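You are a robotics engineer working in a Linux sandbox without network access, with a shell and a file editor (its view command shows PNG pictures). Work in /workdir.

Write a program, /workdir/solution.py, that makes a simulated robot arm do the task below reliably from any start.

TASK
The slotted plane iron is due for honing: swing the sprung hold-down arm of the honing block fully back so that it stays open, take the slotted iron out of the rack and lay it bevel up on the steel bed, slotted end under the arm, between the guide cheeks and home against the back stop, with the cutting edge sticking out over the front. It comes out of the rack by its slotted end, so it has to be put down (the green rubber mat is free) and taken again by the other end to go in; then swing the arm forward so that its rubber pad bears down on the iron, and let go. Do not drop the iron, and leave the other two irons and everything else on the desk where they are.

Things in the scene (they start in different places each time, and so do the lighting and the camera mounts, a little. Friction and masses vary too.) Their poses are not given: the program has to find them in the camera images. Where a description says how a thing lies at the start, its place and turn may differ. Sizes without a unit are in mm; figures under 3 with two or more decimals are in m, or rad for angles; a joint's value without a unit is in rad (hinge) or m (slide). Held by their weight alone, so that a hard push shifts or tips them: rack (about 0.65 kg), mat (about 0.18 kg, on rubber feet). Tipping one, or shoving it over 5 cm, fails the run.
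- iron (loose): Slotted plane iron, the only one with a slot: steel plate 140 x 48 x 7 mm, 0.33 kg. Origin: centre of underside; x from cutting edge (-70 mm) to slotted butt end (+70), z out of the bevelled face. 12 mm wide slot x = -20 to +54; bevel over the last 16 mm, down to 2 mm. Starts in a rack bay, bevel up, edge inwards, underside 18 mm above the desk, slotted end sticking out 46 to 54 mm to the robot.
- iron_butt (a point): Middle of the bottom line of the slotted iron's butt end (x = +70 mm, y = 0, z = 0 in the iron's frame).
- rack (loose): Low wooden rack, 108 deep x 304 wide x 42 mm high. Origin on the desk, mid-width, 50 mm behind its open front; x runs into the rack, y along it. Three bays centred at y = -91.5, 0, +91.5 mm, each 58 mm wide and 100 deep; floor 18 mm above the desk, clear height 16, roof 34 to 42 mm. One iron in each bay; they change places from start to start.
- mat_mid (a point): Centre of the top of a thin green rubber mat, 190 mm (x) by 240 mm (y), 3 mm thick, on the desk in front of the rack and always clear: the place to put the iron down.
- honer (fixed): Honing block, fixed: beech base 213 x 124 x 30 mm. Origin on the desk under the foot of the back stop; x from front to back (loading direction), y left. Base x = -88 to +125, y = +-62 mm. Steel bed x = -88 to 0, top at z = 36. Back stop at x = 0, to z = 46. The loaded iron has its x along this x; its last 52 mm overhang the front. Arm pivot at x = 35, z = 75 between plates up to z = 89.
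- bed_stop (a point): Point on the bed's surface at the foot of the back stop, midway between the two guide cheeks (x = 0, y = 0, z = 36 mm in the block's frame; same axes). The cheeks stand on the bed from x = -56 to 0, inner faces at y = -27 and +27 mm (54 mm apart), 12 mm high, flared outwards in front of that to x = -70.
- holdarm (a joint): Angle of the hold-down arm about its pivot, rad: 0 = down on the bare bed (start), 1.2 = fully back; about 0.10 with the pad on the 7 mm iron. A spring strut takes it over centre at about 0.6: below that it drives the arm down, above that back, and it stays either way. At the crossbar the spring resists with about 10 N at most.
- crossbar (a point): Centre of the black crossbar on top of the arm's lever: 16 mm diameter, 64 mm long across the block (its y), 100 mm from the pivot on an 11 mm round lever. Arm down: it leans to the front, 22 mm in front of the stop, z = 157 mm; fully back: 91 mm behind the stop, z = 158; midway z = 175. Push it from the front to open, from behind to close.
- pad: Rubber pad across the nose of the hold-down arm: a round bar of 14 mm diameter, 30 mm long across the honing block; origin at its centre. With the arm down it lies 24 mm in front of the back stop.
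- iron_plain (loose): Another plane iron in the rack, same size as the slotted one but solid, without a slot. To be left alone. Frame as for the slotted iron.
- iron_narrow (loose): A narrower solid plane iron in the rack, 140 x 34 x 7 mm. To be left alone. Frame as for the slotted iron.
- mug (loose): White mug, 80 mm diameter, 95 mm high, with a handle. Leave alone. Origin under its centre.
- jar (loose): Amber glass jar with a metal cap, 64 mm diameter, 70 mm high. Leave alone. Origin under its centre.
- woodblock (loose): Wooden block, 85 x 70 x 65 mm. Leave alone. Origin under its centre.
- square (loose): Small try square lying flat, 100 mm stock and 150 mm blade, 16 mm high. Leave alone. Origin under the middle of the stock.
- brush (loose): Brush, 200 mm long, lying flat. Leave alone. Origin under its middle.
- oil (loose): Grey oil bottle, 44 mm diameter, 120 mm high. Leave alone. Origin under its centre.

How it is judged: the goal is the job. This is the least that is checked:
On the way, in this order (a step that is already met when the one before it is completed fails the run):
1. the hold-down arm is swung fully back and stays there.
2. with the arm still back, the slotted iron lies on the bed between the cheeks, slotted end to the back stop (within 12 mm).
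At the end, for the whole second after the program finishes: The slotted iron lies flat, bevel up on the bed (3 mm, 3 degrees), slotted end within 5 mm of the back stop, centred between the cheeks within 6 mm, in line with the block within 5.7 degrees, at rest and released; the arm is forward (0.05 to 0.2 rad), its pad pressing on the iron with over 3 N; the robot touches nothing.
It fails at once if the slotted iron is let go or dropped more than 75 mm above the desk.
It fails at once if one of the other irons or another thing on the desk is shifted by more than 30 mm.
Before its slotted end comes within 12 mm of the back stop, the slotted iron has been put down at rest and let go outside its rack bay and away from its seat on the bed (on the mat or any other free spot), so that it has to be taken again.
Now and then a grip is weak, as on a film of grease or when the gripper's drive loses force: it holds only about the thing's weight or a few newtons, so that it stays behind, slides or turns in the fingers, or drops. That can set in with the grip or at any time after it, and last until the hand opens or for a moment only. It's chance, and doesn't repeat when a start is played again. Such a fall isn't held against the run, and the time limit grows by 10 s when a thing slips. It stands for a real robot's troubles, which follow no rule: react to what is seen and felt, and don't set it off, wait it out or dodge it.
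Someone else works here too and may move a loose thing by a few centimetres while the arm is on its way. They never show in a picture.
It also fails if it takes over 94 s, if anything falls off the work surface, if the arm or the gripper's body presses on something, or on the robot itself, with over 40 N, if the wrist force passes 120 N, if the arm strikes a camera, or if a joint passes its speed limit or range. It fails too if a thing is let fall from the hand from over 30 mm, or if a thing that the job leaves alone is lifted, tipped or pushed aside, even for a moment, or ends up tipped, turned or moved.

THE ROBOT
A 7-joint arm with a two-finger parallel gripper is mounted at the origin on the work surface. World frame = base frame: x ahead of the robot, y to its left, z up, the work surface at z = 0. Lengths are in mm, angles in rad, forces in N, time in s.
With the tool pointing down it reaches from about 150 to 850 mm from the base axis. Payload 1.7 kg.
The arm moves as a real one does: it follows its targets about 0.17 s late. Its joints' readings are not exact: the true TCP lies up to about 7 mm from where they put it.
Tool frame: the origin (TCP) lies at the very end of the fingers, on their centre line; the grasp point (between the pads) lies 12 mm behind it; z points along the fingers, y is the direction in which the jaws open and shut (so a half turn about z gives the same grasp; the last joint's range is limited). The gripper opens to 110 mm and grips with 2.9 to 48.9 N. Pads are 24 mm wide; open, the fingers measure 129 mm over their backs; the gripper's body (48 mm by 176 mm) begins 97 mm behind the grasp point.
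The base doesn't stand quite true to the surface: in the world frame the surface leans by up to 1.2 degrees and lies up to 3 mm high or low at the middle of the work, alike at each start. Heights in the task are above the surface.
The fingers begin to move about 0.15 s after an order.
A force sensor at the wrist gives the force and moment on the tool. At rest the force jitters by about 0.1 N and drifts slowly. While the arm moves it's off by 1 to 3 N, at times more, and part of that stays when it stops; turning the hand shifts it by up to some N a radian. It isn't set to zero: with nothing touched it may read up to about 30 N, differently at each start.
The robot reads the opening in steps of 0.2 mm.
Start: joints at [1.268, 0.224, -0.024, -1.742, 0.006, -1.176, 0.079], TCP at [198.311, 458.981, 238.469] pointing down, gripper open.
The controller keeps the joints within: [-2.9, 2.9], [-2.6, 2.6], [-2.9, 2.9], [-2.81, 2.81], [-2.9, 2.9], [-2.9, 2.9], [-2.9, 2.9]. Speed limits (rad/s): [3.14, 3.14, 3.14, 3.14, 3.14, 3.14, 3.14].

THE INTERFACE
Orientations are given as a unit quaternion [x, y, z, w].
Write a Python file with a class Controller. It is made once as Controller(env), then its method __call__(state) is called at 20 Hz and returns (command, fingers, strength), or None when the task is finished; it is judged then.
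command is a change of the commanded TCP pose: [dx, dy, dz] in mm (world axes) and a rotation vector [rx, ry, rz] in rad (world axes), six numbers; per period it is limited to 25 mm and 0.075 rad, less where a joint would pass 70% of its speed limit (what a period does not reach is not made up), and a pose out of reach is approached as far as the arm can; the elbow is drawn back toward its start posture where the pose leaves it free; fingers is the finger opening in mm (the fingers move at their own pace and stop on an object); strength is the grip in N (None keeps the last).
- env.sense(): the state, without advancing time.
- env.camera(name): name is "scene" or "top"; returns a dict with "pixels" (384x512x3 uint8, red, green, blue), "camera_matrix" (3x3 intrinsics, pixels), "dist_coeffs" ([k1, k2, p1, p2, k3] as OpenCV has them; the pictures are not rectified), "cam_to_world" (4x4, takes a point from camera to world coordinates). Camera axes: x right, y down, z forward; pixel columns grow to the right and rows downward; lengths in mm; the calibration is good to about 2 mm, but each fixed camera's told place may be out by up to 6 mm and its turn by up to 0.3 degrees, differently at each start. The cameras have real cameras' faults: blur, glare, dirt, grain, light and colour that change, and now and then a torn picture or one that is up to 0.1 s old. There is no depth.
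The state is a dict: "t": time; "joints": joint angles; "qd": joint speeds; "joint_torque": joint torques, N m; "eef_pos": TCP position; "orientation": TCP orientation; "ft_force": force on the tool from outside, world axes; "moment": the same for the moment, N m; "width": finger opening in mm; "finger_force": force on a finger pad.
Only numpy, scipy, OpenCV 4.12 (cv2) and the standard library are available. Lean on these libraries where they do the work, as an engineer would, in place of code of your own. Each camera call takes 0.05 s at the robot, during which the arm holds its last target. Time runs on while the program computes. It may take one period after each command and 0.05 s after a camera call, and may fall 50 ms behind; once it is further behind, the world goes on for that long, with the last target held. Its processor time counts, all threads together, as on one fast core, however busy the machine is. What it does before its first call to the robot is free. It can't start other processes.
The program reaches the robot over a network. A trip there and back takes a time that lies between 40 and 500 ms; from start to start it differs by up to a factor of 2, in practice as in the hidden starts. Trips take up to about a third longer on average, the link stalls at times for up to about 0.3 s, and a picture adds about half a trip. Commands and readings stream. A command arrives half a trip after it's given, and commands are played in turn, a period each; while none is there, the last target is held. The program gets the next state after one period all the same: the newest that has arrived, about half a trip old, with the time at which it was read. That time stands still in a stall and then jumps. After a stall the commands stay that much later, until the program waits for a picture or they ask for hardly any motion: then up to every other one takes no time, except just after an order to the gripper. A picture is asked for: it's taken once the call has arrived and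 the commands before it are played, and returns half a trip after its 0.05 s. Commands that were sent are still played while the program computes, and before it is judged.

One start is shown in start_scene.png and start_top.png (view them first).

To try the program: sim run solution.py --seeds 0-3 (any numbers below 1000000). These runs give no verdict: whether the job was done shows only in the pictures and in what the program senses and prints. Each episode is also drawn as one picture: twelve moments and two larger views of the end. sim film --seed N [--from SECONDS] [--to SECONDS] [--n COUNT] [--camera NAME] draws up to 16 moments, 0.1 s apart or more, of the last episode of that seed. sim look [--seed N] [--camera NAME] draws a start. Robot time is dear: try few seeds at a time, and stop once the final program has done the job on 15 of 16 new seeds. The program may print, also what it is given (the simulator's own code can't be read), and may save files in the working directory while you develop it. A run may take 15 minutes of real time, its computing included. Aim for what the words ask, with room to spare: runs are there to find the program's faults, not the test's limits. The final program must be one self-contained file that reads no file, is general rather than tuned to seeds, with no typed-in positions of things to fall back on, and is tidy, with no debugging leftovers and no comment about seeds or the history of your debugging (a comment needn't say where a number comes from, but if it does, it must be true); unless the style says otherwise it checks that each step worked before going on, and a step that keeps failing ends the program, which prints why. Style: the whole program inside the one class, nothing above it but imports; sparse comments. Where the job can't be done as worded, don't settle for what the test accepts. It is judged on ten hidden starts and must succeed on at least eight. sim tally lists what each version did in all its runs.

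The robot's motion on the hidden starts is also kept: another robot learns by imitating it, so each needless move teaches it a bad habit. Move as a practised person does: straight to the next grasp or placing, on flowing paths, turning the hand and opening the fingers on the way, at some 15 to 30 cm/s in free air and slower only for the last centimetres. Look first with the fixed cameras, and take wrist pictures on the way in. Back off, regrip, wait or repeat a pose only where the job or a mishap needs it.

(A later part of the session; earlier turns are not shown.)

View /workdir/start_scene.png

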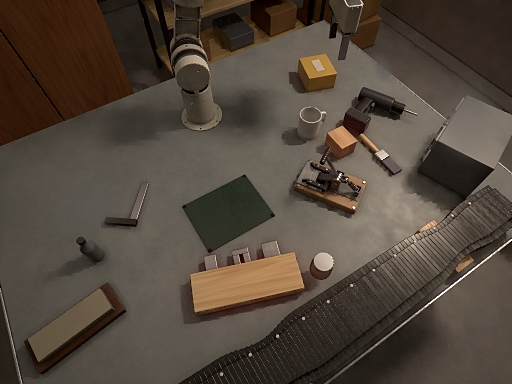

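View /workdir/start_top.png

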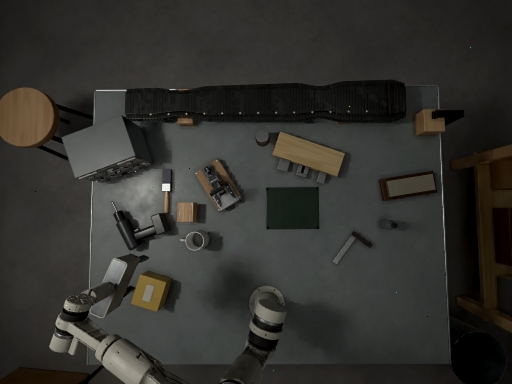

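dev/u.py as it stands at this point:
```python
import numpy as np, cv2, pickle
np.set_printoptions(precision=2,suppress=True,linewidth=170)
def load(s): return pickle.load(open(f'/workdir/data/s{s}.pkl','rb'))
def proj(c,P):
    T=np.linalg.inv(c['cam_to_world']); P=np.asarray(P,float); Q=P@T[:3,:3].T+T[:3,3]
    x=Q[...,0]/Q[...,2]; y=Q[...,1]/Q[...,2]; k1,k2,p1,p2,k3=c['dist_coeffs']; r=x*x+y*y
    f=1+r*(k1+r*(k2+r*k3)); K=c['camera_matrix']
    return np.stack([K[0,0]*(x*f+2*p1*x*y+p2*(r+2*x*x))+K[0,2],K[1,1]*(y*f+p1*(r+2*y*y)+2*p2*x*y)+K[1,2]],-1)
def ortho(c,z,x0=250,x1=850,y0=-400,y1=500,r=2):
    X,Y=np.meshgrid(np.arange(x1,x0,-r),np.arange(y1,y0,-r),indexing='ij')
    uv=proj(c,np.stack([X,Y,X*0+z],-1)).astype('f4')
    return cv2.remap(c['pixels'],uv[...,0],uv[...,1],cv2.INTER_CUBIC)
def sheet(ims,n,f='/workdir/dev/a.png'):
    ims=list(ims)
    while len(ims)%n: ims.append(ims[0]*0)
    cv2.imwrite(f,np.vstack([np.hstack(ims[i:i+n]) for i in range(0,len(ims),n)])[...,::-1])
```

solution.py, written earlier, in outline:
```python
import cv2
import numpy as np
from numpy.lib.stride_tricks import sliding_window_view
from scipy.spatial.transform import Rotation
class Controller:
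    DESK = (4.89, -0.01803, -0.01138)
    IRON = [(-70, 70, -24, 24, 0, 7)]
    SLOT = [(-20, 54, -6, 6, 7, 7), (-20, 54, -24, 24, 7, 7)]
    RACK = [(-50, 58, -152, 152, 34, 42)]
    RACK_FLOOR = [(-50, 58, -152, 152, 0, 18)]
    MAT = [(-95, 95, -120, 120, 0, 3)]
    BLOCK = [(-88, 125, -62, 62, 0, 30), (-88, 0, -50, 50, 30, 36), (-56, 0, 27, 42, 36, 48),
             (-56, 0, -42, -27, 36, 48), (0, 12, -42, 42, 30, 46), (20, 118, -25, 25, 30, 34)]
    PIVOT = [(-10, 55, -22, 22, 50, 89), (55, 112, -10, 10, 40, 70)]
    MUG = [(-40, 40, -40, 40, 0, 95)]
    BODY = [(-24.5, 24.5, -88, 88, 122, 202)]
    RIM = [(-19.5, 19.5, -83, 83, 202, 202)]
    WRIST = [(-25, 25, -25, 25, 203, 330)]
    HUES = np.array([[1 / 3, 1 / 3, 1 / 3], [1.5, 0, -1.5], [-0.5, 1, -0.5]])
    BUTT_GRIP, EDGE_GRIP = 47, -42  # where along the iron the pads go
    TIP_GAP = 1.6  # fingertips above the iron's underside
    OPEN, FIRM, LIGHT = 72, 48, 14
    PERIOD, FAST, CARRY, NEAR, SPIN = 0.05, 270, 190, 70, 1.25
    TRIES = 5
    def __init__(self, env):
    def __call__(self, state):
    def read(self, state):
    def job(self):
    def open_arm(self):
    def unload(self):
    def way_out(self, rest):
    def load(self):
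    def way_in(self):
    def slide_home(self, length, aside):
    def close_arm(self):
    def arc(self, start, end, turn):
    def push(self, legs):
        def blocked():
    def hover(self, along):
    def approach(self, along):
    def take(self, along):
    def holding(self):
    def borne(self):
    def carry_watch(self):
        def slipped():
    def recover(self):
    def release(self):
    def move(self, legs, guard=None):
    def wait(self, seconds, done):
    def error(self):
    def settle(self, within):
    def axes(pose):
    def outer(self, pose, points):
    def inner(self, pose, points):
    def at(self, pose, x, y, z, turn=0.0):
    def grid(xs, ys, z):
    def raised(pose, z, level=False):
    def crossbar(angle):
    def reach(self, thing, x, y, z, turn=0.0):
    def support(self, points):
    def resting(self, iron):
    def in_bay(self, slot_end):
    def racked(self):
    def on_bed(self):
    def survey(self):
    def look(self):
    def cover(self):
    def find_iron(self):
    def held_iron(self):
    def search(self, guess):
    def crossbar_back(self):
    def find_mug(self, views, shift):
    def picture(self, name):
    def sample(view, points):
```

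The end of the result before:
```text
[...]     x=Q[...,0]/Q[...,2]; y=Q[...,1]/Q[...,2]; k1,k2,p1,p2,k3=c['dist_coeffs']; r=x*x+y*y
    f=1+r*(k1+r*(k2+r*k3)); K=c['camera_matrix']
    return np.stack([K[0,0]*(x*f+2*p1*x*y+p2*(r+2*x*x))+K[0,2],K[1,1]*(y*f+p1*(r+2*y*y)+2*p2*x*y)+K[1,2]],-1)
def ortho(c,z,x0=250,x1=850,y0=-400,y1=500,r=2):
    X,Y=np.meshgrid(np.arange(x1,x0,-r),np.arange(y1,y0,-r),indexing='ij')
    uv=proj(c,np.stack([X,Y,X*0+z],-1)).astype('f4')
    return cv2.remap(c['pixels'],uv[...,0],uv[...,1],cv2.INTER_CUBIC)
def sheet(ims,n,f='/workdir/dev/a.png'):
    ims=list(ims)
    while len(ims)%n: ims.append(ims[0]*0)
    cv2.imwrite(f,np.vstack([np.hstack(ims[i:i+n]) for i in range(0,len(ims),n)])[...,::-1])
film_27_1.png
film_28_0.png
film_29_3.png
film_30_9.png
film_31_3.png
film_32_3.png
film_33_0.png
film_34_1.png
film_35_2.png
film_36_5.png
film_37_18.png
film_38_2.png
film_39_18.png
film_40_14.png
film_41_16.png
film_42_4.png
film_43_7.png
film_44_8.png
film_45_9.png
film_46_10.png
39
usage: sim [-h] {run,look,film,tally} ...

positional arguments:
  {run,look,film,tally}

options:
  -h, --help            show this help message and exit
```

```bash
cd /workdir/dev && head -5 looks.txt; cat ev.py | head -40; cat t9.py | head -40; ls /workdir /workdir/*/ | head -150 | tr '\n' ' '
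```

```text
/workdir/pics/look_6.png
/workdir/pics/look_7.png
/workdir/pics/look_8.png
/workdir/pics/look_9.png
/workdir/pics/look_10.png

_EV = ['U:drop:0', 'U:drop:18', 'L:weak:0']
def _tweak(s, r):
    w = s.where()
    if not hasattr(s, 'ev'): s.ev = [e.split(':') for e in _EV]; s.act = None; s.p0 = None
    if w.endswith('take/wait'): s.p0 = s.target.copy()
    if s.act:
        if s.fingers > 60 or (s.act[0] == 'blip' and s.act[1] >= 3): s.act = None
        else:
            s.act[1] += 1
            return (r[0], 53 if s.act[1] < 5 else r[1], r[2]) if s.act[0] == 'drop' else (r[0], r[1], 2.9)
    if s.ev and s.p0 is not None:
        ph, kind, tr = s.ev[0]; d = np.linalg.norm((s.target - s.p0)[:3])
        if (ph == 'U' and w == 'unload/move' and (abs(s.target[3] - s.p0[3]) > float(tr[1:]) if tr[0] == 't' else d >= float(tr))) or (ph == 'L' and w == 'load/move' and d >= float(tr)) or (ph == 'S' and w == 'load/slide_home' and s.inner(s.block, (s.target + s.offset)[:3])[0] + 112 > float(tr)):
            print('FORCED', s.ev.pop(0)); s.act = [kind, 0]
    return r
Controller.tweak = _tweak

from u import *
import sys,glob; sys.path.insert(0,'/workdir')
import solution; solution.print=lambda *a:print(*a,end=' ')
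class Env:
    def camera(s,n): return s.d
env=Env(); c=solution.Controller(env)
for f in sorted(glob.glob('../data/r*.pkl')):
    L,P=pickle.load(open(f,'rb')); p=P[2]
    env.d=P[0]['shot']; v0=c.picture('scene'); env.d=p['shot']; v=c.picture('scene'); r=P[3]['rack']
    bay=min((-91.5,0,91.5),key=lambda y:abs(y-c.inner(p['rack'],p['iron'][:3])[1]))
    print(f,np.array(c.slot_end(v0,r,bay)),np.array(c.slot_end(v,r,bay)))
/workdir: data dev pics solution.py start_scene.png start_top.png  /workdir/data/: ex.pkl ex1.pkl ex2_0.pkl ex2_3.pkl ex2_9.pkl r0.pkl r1.pkl r10.pkl r10a.pkl r11.pkl r14.pkl r16.pkl r18.pkl r2.pkl r3.pkl r30.pkl r31.pkl r32.pkl r33.pkl r4.pkl r4a.pkl r5.pkl r7.pkl r7a.pkl r8.pkl r8a.pkl r9.pkl r9a.pkl s0.pkl s1.pkl s10.pkl s11.pkl s12.pkl s13.pkl s14.pkl s15.pkl s16.pkl s17.pkl s18.pkl s19.pkl s2.pkl s20.pkl s21.pkl s22.pkl s23.pkl s3.pkl s4.pkl s5.pkl s6.pkl s7.pkl s8.pkl s9.pkl  /workdir/dev/: R.pkl a.png av.py b.png dev_run.py end.py es.py ev.py ex1.py ex2.py f.sh go.sh grab.py hook.py looks.txt mk.py mv.py ov.py rp.py st.py t1.py t2.py t3.py t4.py t5.py t6.py t7.py t8.py t9.py tr.py u.py v1.py verbose.py vis.py vp.py  /workdir/pics/: film_27_1.png film_28_0.png film_29_3.png film_30_9.png film_31_3.png film_32_3.png film_33_0.png film_34_1.png film_35_2.png film_36_5.png film_37_18.png film_38_2.png film_39_18.png film_40_14.png film_41_16.png film_42_4.png film_43_7.png film_44_8.png film_45_9.png film_46_10.png film_47_18.png film_48_8.png film_49_11.png film_50_30.png film_51_31.png film_52_32.png film_53_33.png film_57_200.png film_57_201.png film_57_202.png film_57_203.png film_61_204.png film_61_205.png film_61_206.png film_61_207.png look_1.png look_2.png look_3.png look_4.png
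```

```bash
cd /workdir/dev && cat > t10.py <<'E'
from u import *
import sys; sys.path.insert(0,'/workdir')
import solution
class Env:
    def camera(s,n): return s.d[n]
env=Env(); c=solution.Controller(env)
d=load(0); print(type(d), d.keys() if isinstance(d,dict) else len(d))
rows=[]
for s in range(24):
    env.d=load(s); c.target=np.zeros(5); list(c.survey()); b=c.block
    q=[np.arctan2(*c.outer(b,[x,0,0])[1::-1])-b[3]+3.2 for x in (-208,-112,130)]
    rows.append([s,*b[:2],b[3],*q])
r=np.array(rows); print(r[np.argsort(r[:,4])])
E
python3 t10.py
```

```text
<class 'dict'> dict_keys(['st', 'scene', 'top'])
Traceback (most recent call last):
  File "/workdir/dev/t10.py", line 10, in <module>
    env.d=load(s); c.target=np.zeros(5); list(c.survey()); b=c.block
                                         ~~~~^^^^^^^^^^^^
  File "/workdir/solution.py", line 422, in survey
    views = [self.picture("scene"), self.picture("top")]
             ~~~~~~~~~~~~^^^^^^^^^
  File "/workdir/solution.py", line 521, in picture
    pose = np.asarray(shot["cam_to_world"])
                      ~~~~^^^^^^^^^^^^^^^^
TypeError: list indices must be integers or slices, not str
```

```bash
cd /workdir/dev && sed -i 's/return s.d\[n\]/return s.d[n][0]/' t10.py && python3 t10.py
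```

```text
<class 'dict'> dict_keys(['st', 'scene', 'top'])
[[  1.   609.45 124.82   0.96   2.14   2.3    2.56]
 [ 14.   524.89 151.25   1.     2.15   2.33   2.62]
 [  5.   589.61 139.45   0.97   2.16   2.32   2.58]
 [ 22.   588.14 124.48   0.87   2.25   2.4    2.65]
 [  8.   582.34 136.18   0.89   2.26   2.41   2.66]
 [ 16.   649.84  61.53   0.67   2.4    2.52   2.72]
 [  7.   515.   233.51   0.93   2.44   2.58   2.79]
 [  6.   621.76 119.73   0.72   2.45   2.57   2.76]
 [  9.   573.58 221.22   0.89   2.45   2.58   2.77]
 [ 10.   647.93  40.73   0.57   2.48   2.6    2.78]
 [  4.   455.58 172.99   0.75   2.55   2.7    2.89]
 [ 15.   617.98 195.35   0.76   2.55   2.66   2.82]
 [  3.   582.75 211.1    0.79   2.56   2.67   2.84]
 [ 17.   570.06 247.66   0.85   2.56   2.67   2.84]
 [ 13.   563.66 155.92   0.63   2.66   2.76   2.91]
 [ 20.   567.02 183.81   0.64   2.71   2.81   2.93]
 [ 21.   564.09 140.49   0.5    2.81   2.89   2.99]
 [ 23.   461.85 199.2    0.55   2.96   3.02   3.09]
 [ 12.   515.07 239.37   0.58   2.96   3.01   3.08]
 [ 11.   615.52 230.88   0.51   2.98   3.02   3.07]
 [  0.   564.32 267.92   0.5    3.12   3.14   3.16]
 [  2.   493.83 265.24   0.54   3.12   3.14   3.16]
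 [ 18.   456.78 295.78   0.61   3.14   3.15   3.17]
 [ 19.   415.43 224.33   0.53   3.14   3.16   3.17]]
```

```bash
cd /workdir && sim run solution.py --seeds 208-211
```

```text
seed 208: ran (27.47 s, 0.16 s of it while the program computed)
  peaks (forces smoothed over 0.04 s; joint_speed as a share of its limit): {'wrist_N': 9.32, 'joint_speed': 0.41}
  printed:
    The iron is against the back stop and the arm is down on it.
seed 209: ran (26.16 s, 0.16 s of it while the program computed)
  peaks (forces smoothed over 0.04 s; joint_speed as a share of its limit): {'wrist_N': 9.23, 'joint_speed': 0.37}
  printed:
    The iron is against the back stop and the arm is down on it.
seed 210: ran (26.55 s, 0.16 s of it while the program computed)
  peaks (forces smoothed over 0.04 s; joint_speed as a share of its limit): {'wrist_N': 10.4, 'joint_speed': 0.35}
  printed:
    The iron is against the back stop and the arm is down on it.
seed 211: ran (27.6 s, 0.16 s of it while the program computed)
  peaks (forces smoothed over 0.04 s; joint_speed as a share of its limit): {'wrist_N': 9.18, 'joint_speed': 0.39}
  printed:
    The iron is against the back stop and the arm is down on it.
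seed 208 drawn, picture: /workdir/pics/film_65_208.png
seed 209 drawn, picture: /workdir/pics/film_65_209.png
seed 210 drawn, picture: /workdir/pics/film_65_210.png
seed 211 drawn, picture: /workdir/pics/film_65_211.png
4 run
```

View /workdir/pics/film_65_208.png

View /workdir/pics/film_65_209.png

View /workdir/pics/film_65_210.png

View /workdir/pics/film_65_211.png

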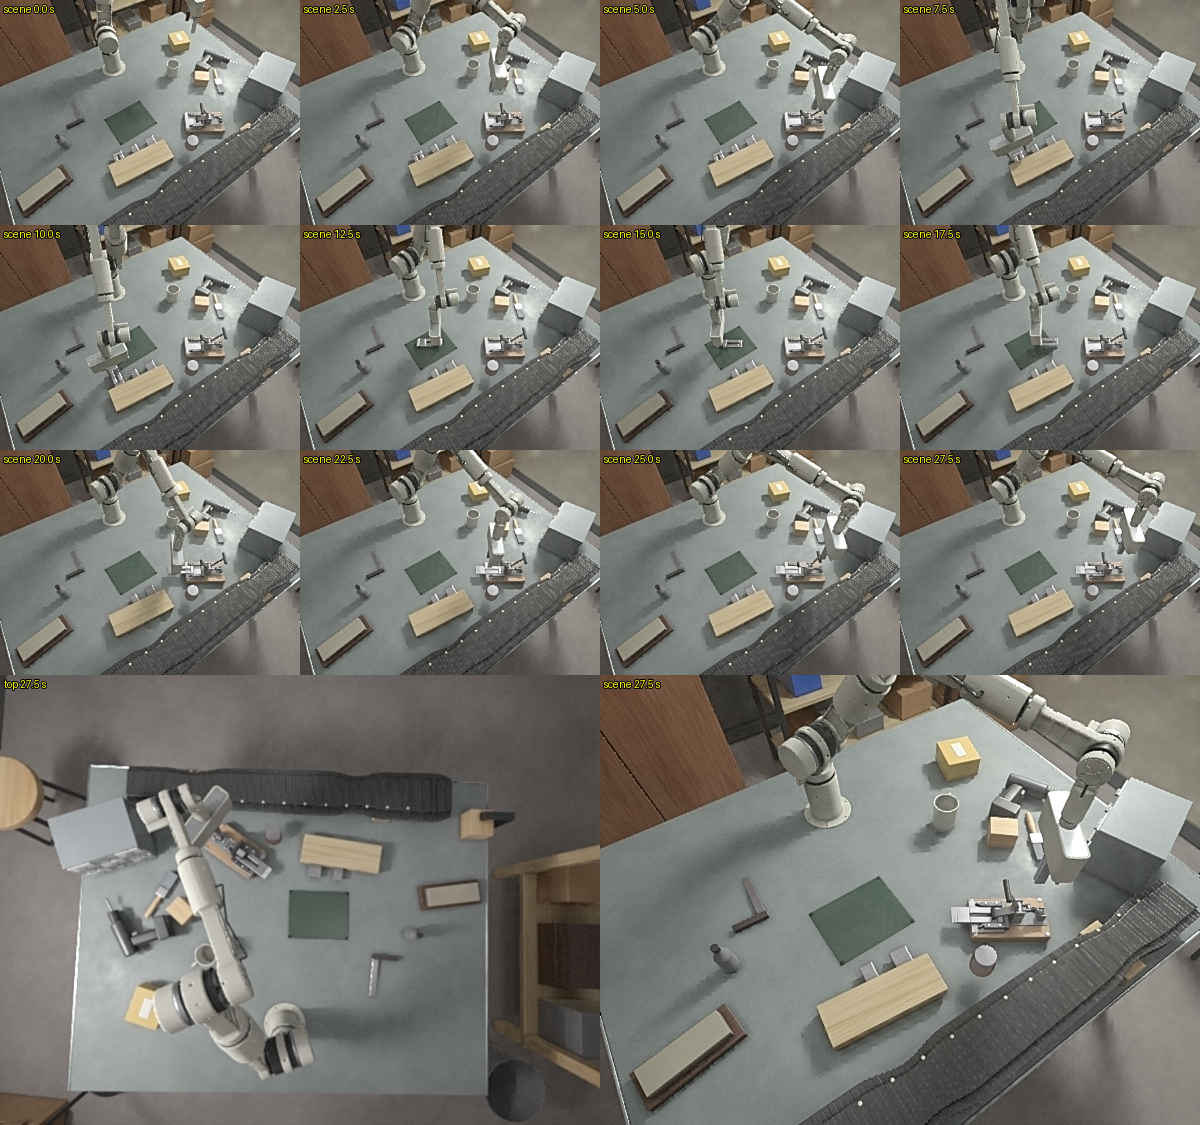

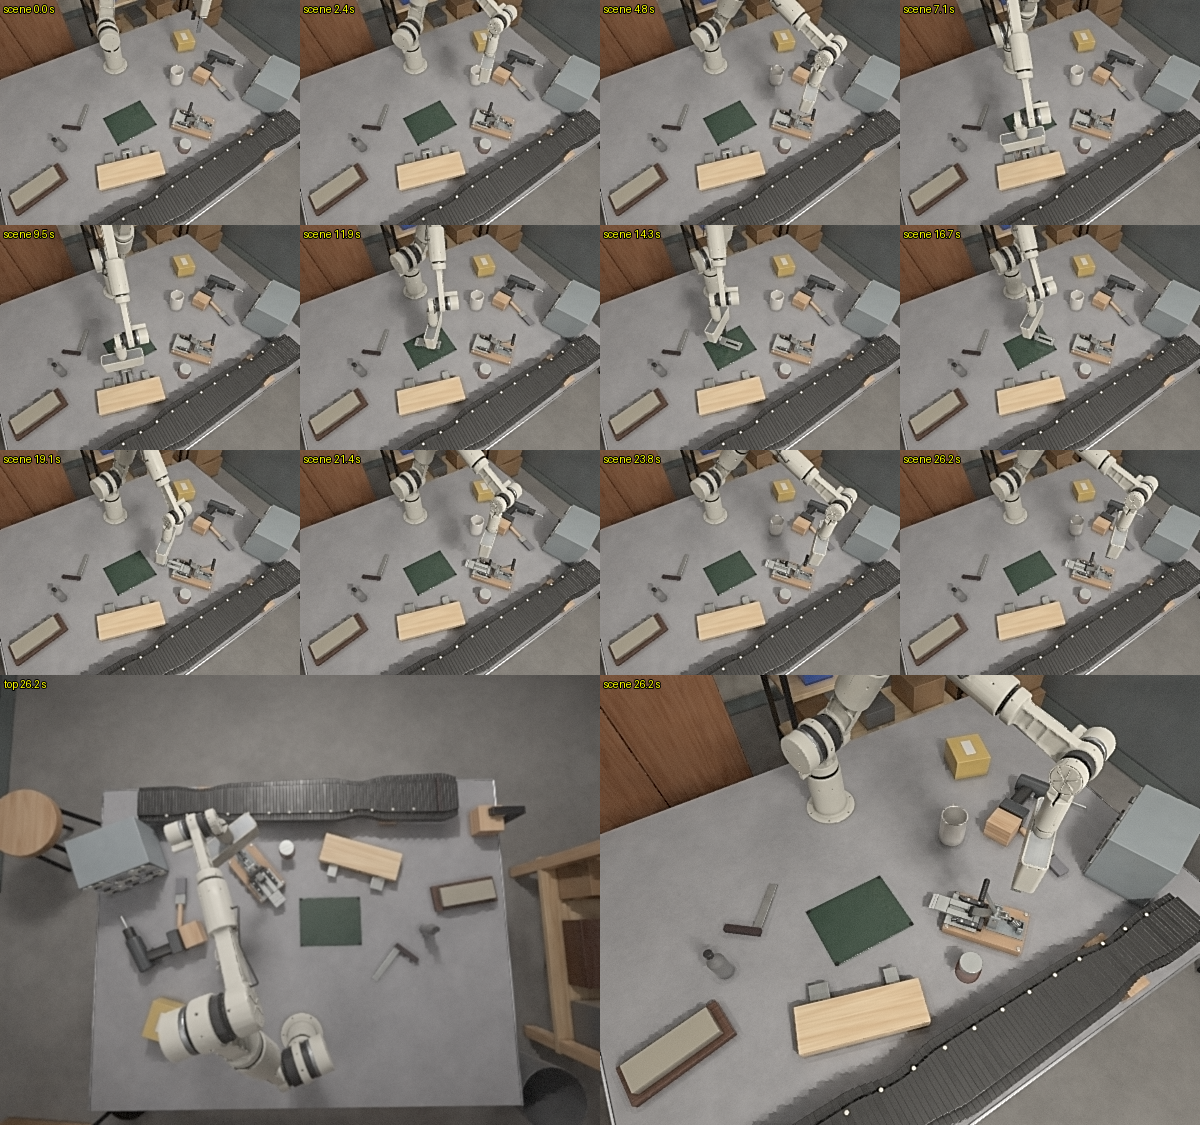

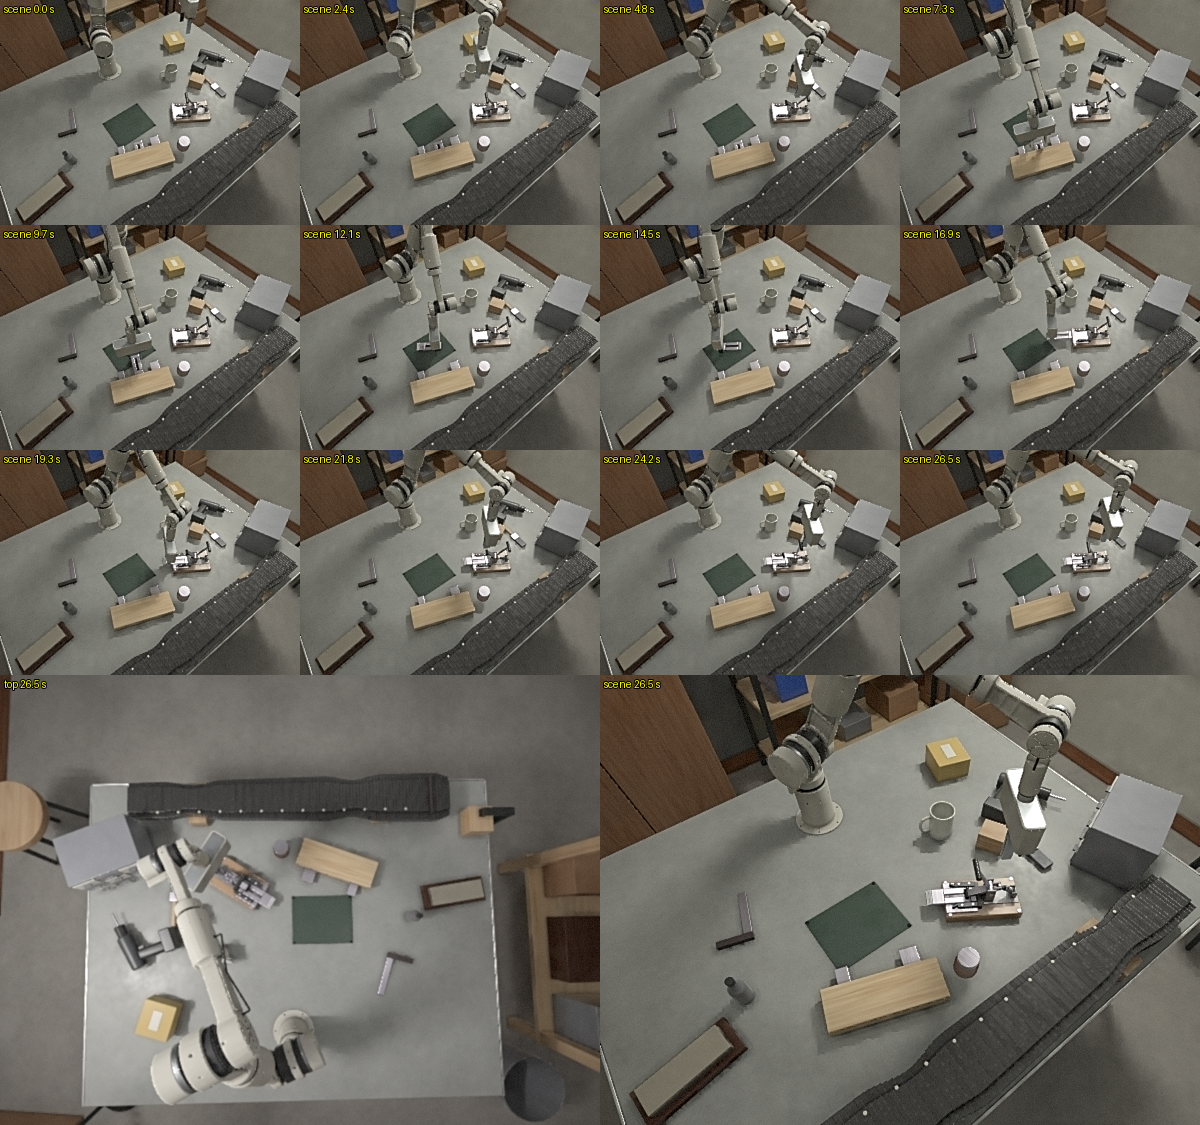

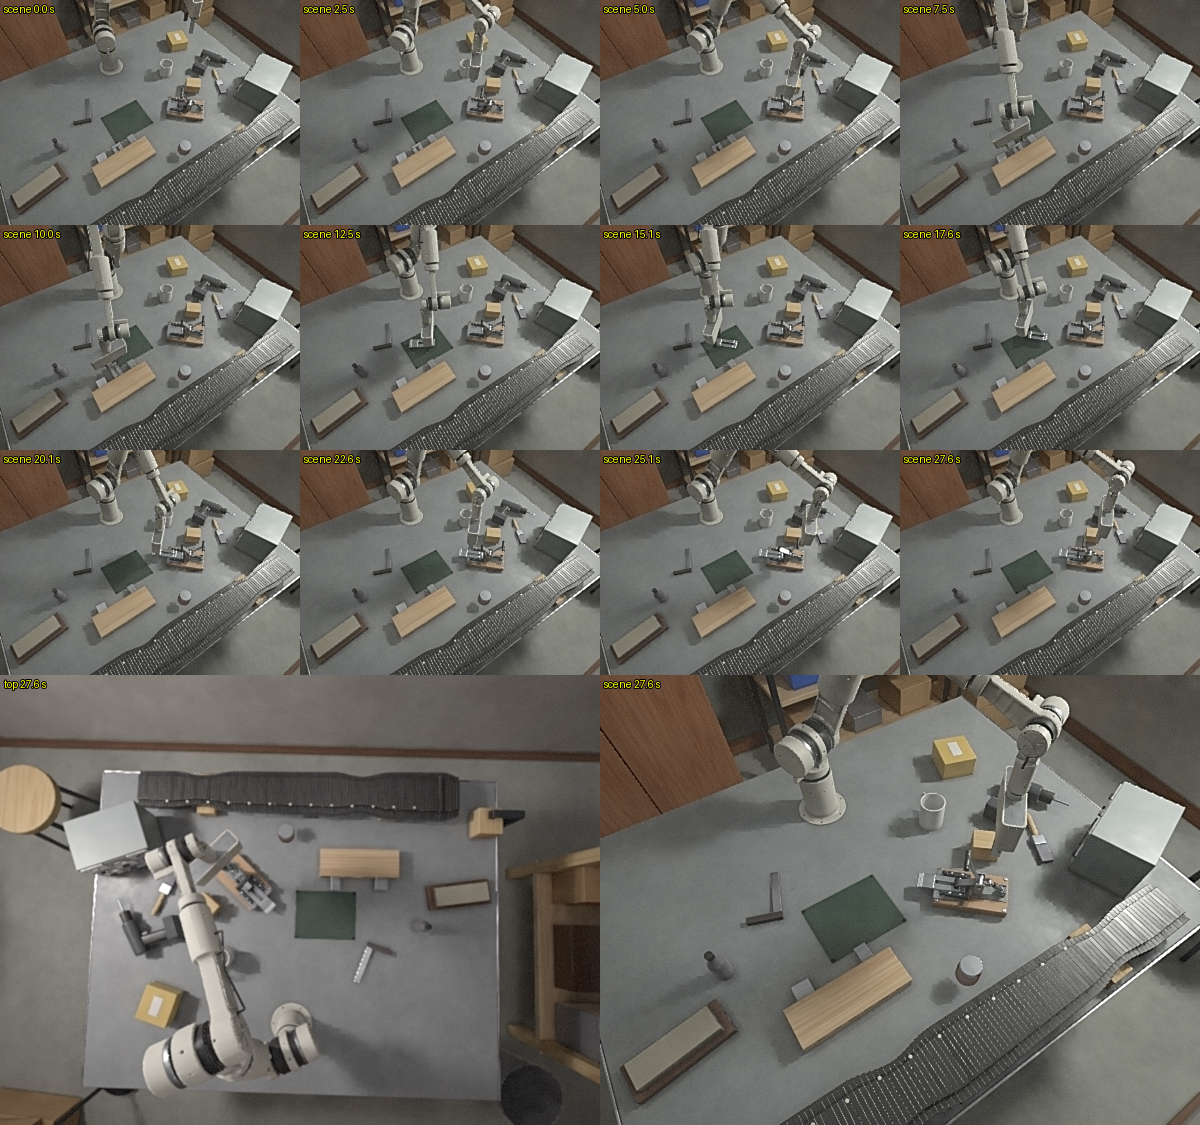

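```bash
cd /workdir && sim run solution.py --seeds 212-215
```

```text
seed 212: ran (26.12 s, 0.15 s of it while the program computed)
  peaks (forces smoothed over 0.04 s; joint_speed as a share of its limit): {'wrist_N': 10.63, 'joint_speed': 0.37}
  printed:
    The iron is against the back stop and the arm is down on it.
seed 213: ran (25.82 s, 0.15 s of it while the program computed)
  peaks (forces smoothed over 0.04 s; joint_speed as a share of its limit): {'wrist_N': 9.24, 'joint_speed': 0.38}
  printed:
    The iron is against the back stop and the arm is down on it.
seed 214: ran (27.67 s, 0.16 s of it while the program computed)
  peaks (forces smoothed over 0.04 s; joint_speed as a share of its limit): {'wrist_N': 9.55, 'joint_speed': 0.43}
  printed:
    The iron is against the back stop and the arm is down on it.
seed 215: ran (30.41 s, 0.28 s of it while the program computed)
  peaks (forces smoothed over 0.04 s; joint_speed as a share of its limit): {'wrist_N': 10.03, 'joint_speed': 0.37}
  printed:
    load: the iron slipped on its way to the block
    The iron is against the back stop and the arm is down on it.
seed 212 drawn, picture: /workdir/pics/film_69_212.png
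seed 213 drawn, picture: /workdir/pics/film_69_213.png
seed 214 drawn, picture: /workdir/pics/film_69_214.png
seed 215 drawn, picture: /workdir/pics/film_69_215.png
4 run
```

View /workdir/pics/film_69_212.png

View /workdir/pics/film_69_213.png

View /workdir/pics/film_69_214.png

View /workdir/pics/film_69_215.png

```bash
cd /workdir && md5sum solution.py && sim tally
```

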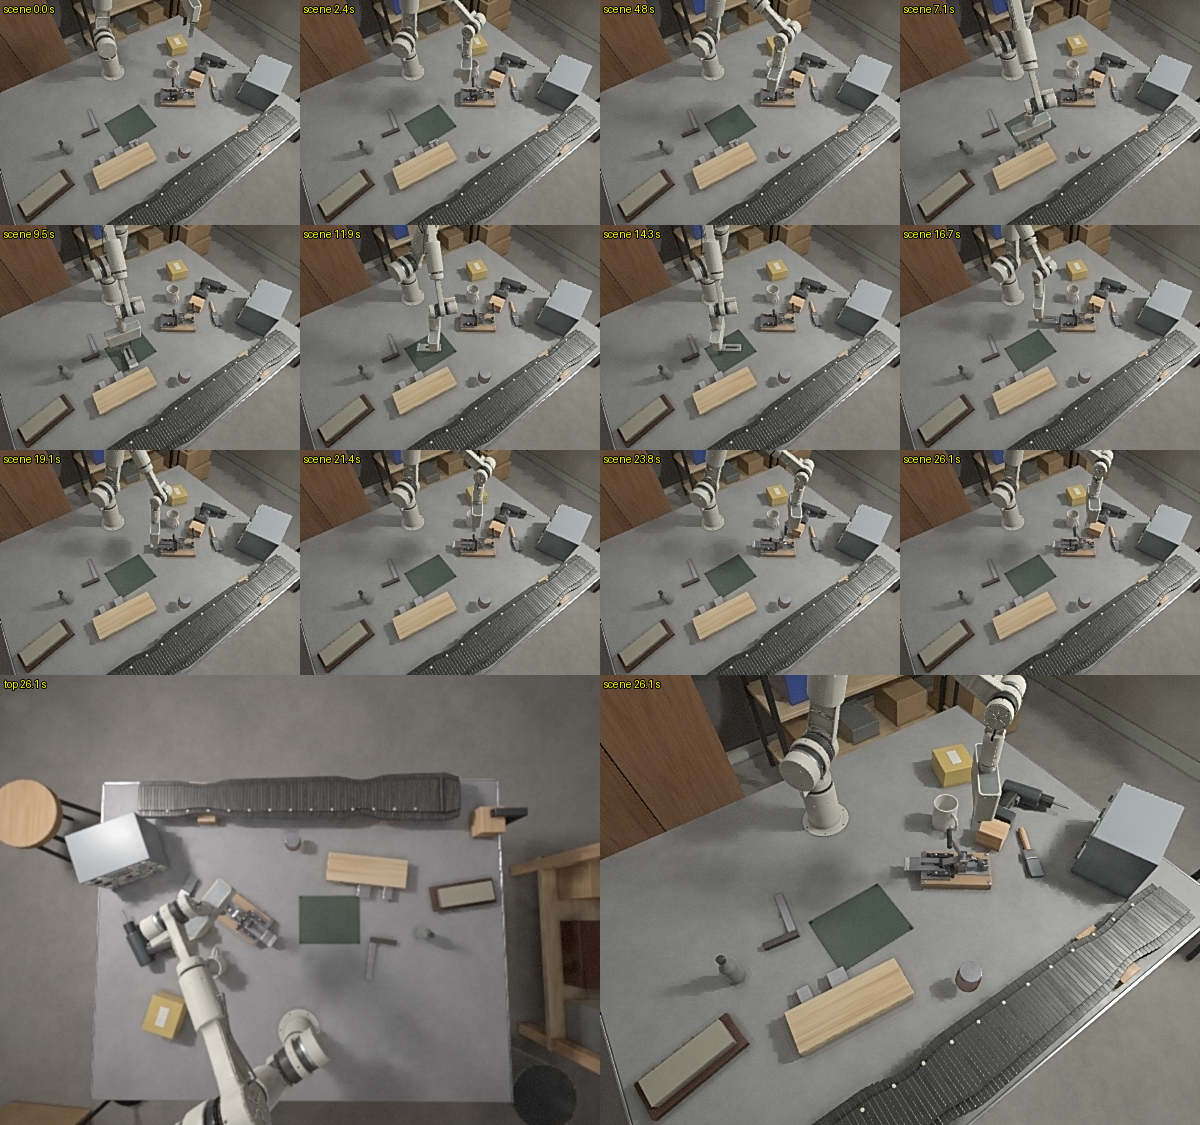

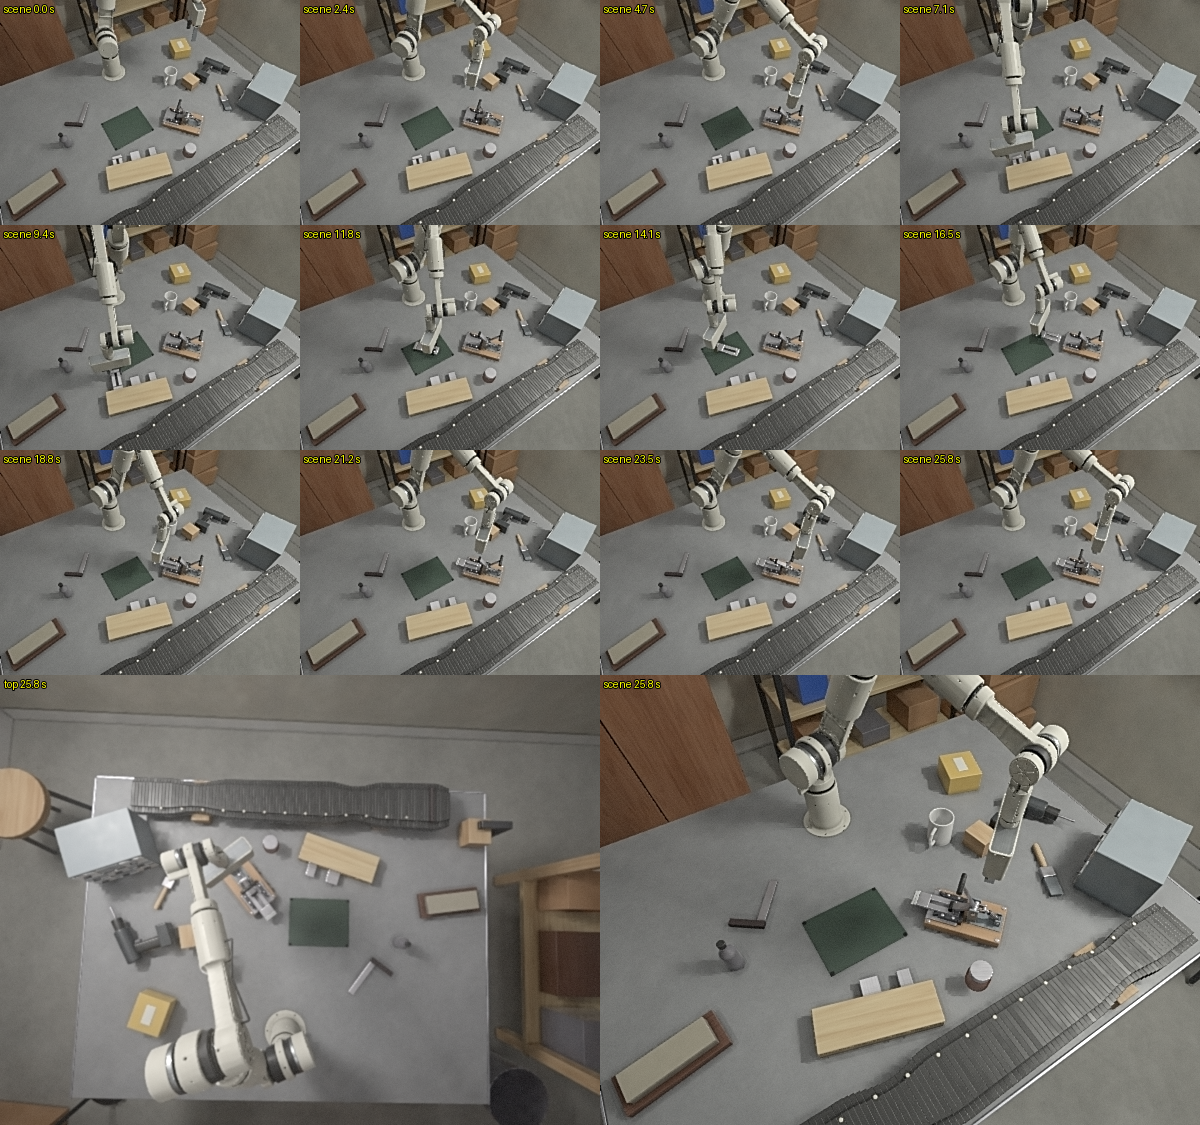

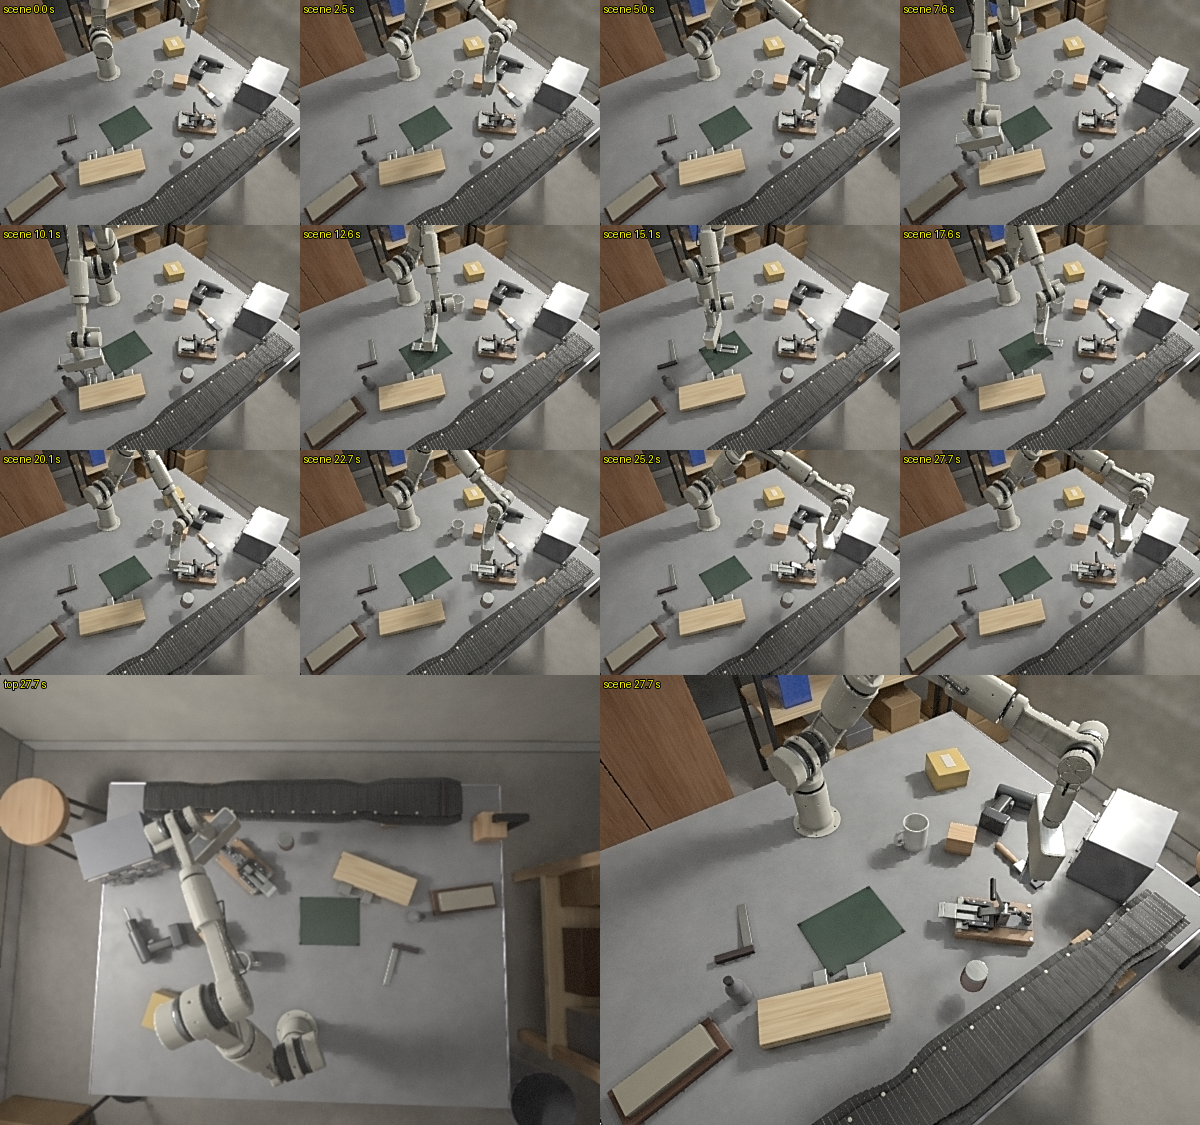

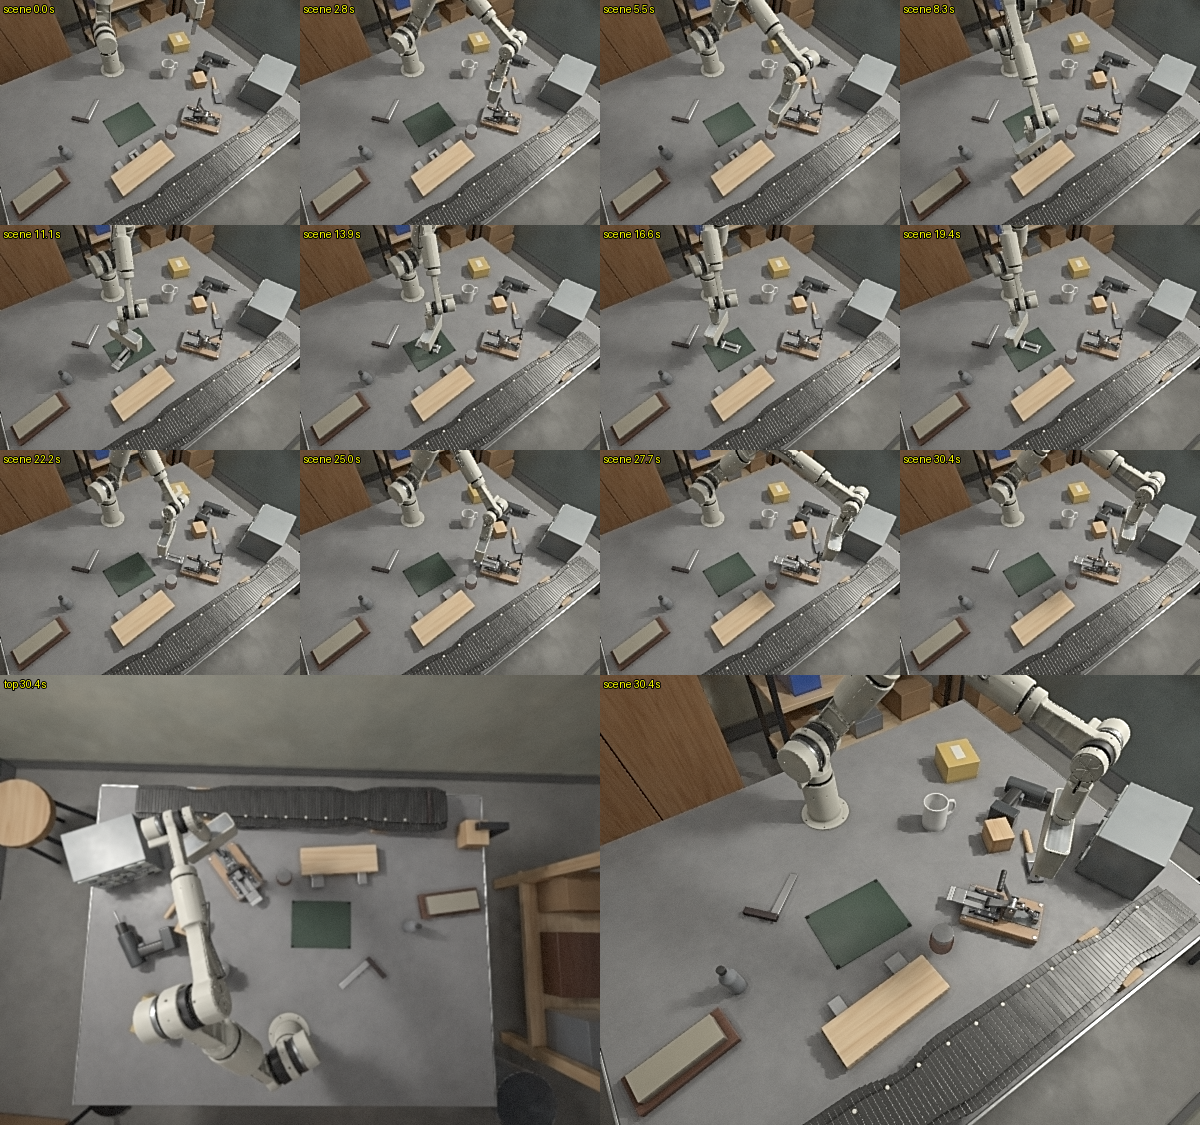

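```text
63b72b3230b861f11cef47f23e1b43e5  solution.py
versions 1-6: 33 runs
version 7, dev/dev_run.py: 4 runs, on seeds 1-2,5,18; peak wrist force 46 N, highest fall 0 mm, largest shift of a thing to be left alone 0 mm
version 8, dev/dev_run.py: 4 runs, on seeds 2,14,16,18; peak wrist force 45 N, highest fall 0 mm, largest shift of a thing to be left alone 4 mm
version 9, dev/dev_run.py: 1 runs, on seeds 4; peak wrist force 53 N, highest fall 20 mm, largest shift of a thing to be left alone 8 mm
version 10, dev/dev_run.py: 1 runs, on seeds 7; peak wrist force 11 N, highest fall 11 mm, largest shift of a thing to be left alone 0 mm
version 11, dev/dev_run.py: 1 runs, on seeds 8; peak wrist force 14 N, highest fall 0 mm, largest shift of a thing to be left alone 0 mm
version 12, dev/dev_run.py: 1 runs, on seeds 9; peak wrist force 31 N, highest fall 0 mm, largest shift of a thing to be left alone 0 mm
version 13, dev/dev_run.py: 1 runs, on seeds 10; peak wrist force 28 N, highest fall 1 mm, largest shift of a thing to be left alone 0 mm
version 14, dev/dev_run.py: 1 runs, on seeds 18; peak wrist force 15 N, highest fall 0 mm, largest shift of a thing to be left alone 0 mm
version 15, dev/dev_run.py: 1 runs, on seeds 8; peak wrist force 22 N, highest fall 0 mm, largest shift of a thing to be left alone 0 mm
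version 16, dev/dev_run.py: 1 runs, on seeds 11; peak wrist force 9 N, highest fall 1 mm, largest shift of a thing to be left alone 0 mm
version 17, dev/dev_run.py: 4 runs, on seeds 30-33; peak wrist force 20 N, highest fall 0 mm, largest shift of a thing to be left alone 0 mm
version 18, solution.py as it stands: 16 runs, on seeds 200-215; peak wrist force 15 N, highest fall 0 mm, largest shift of a thing to be left alone 0 mm
```

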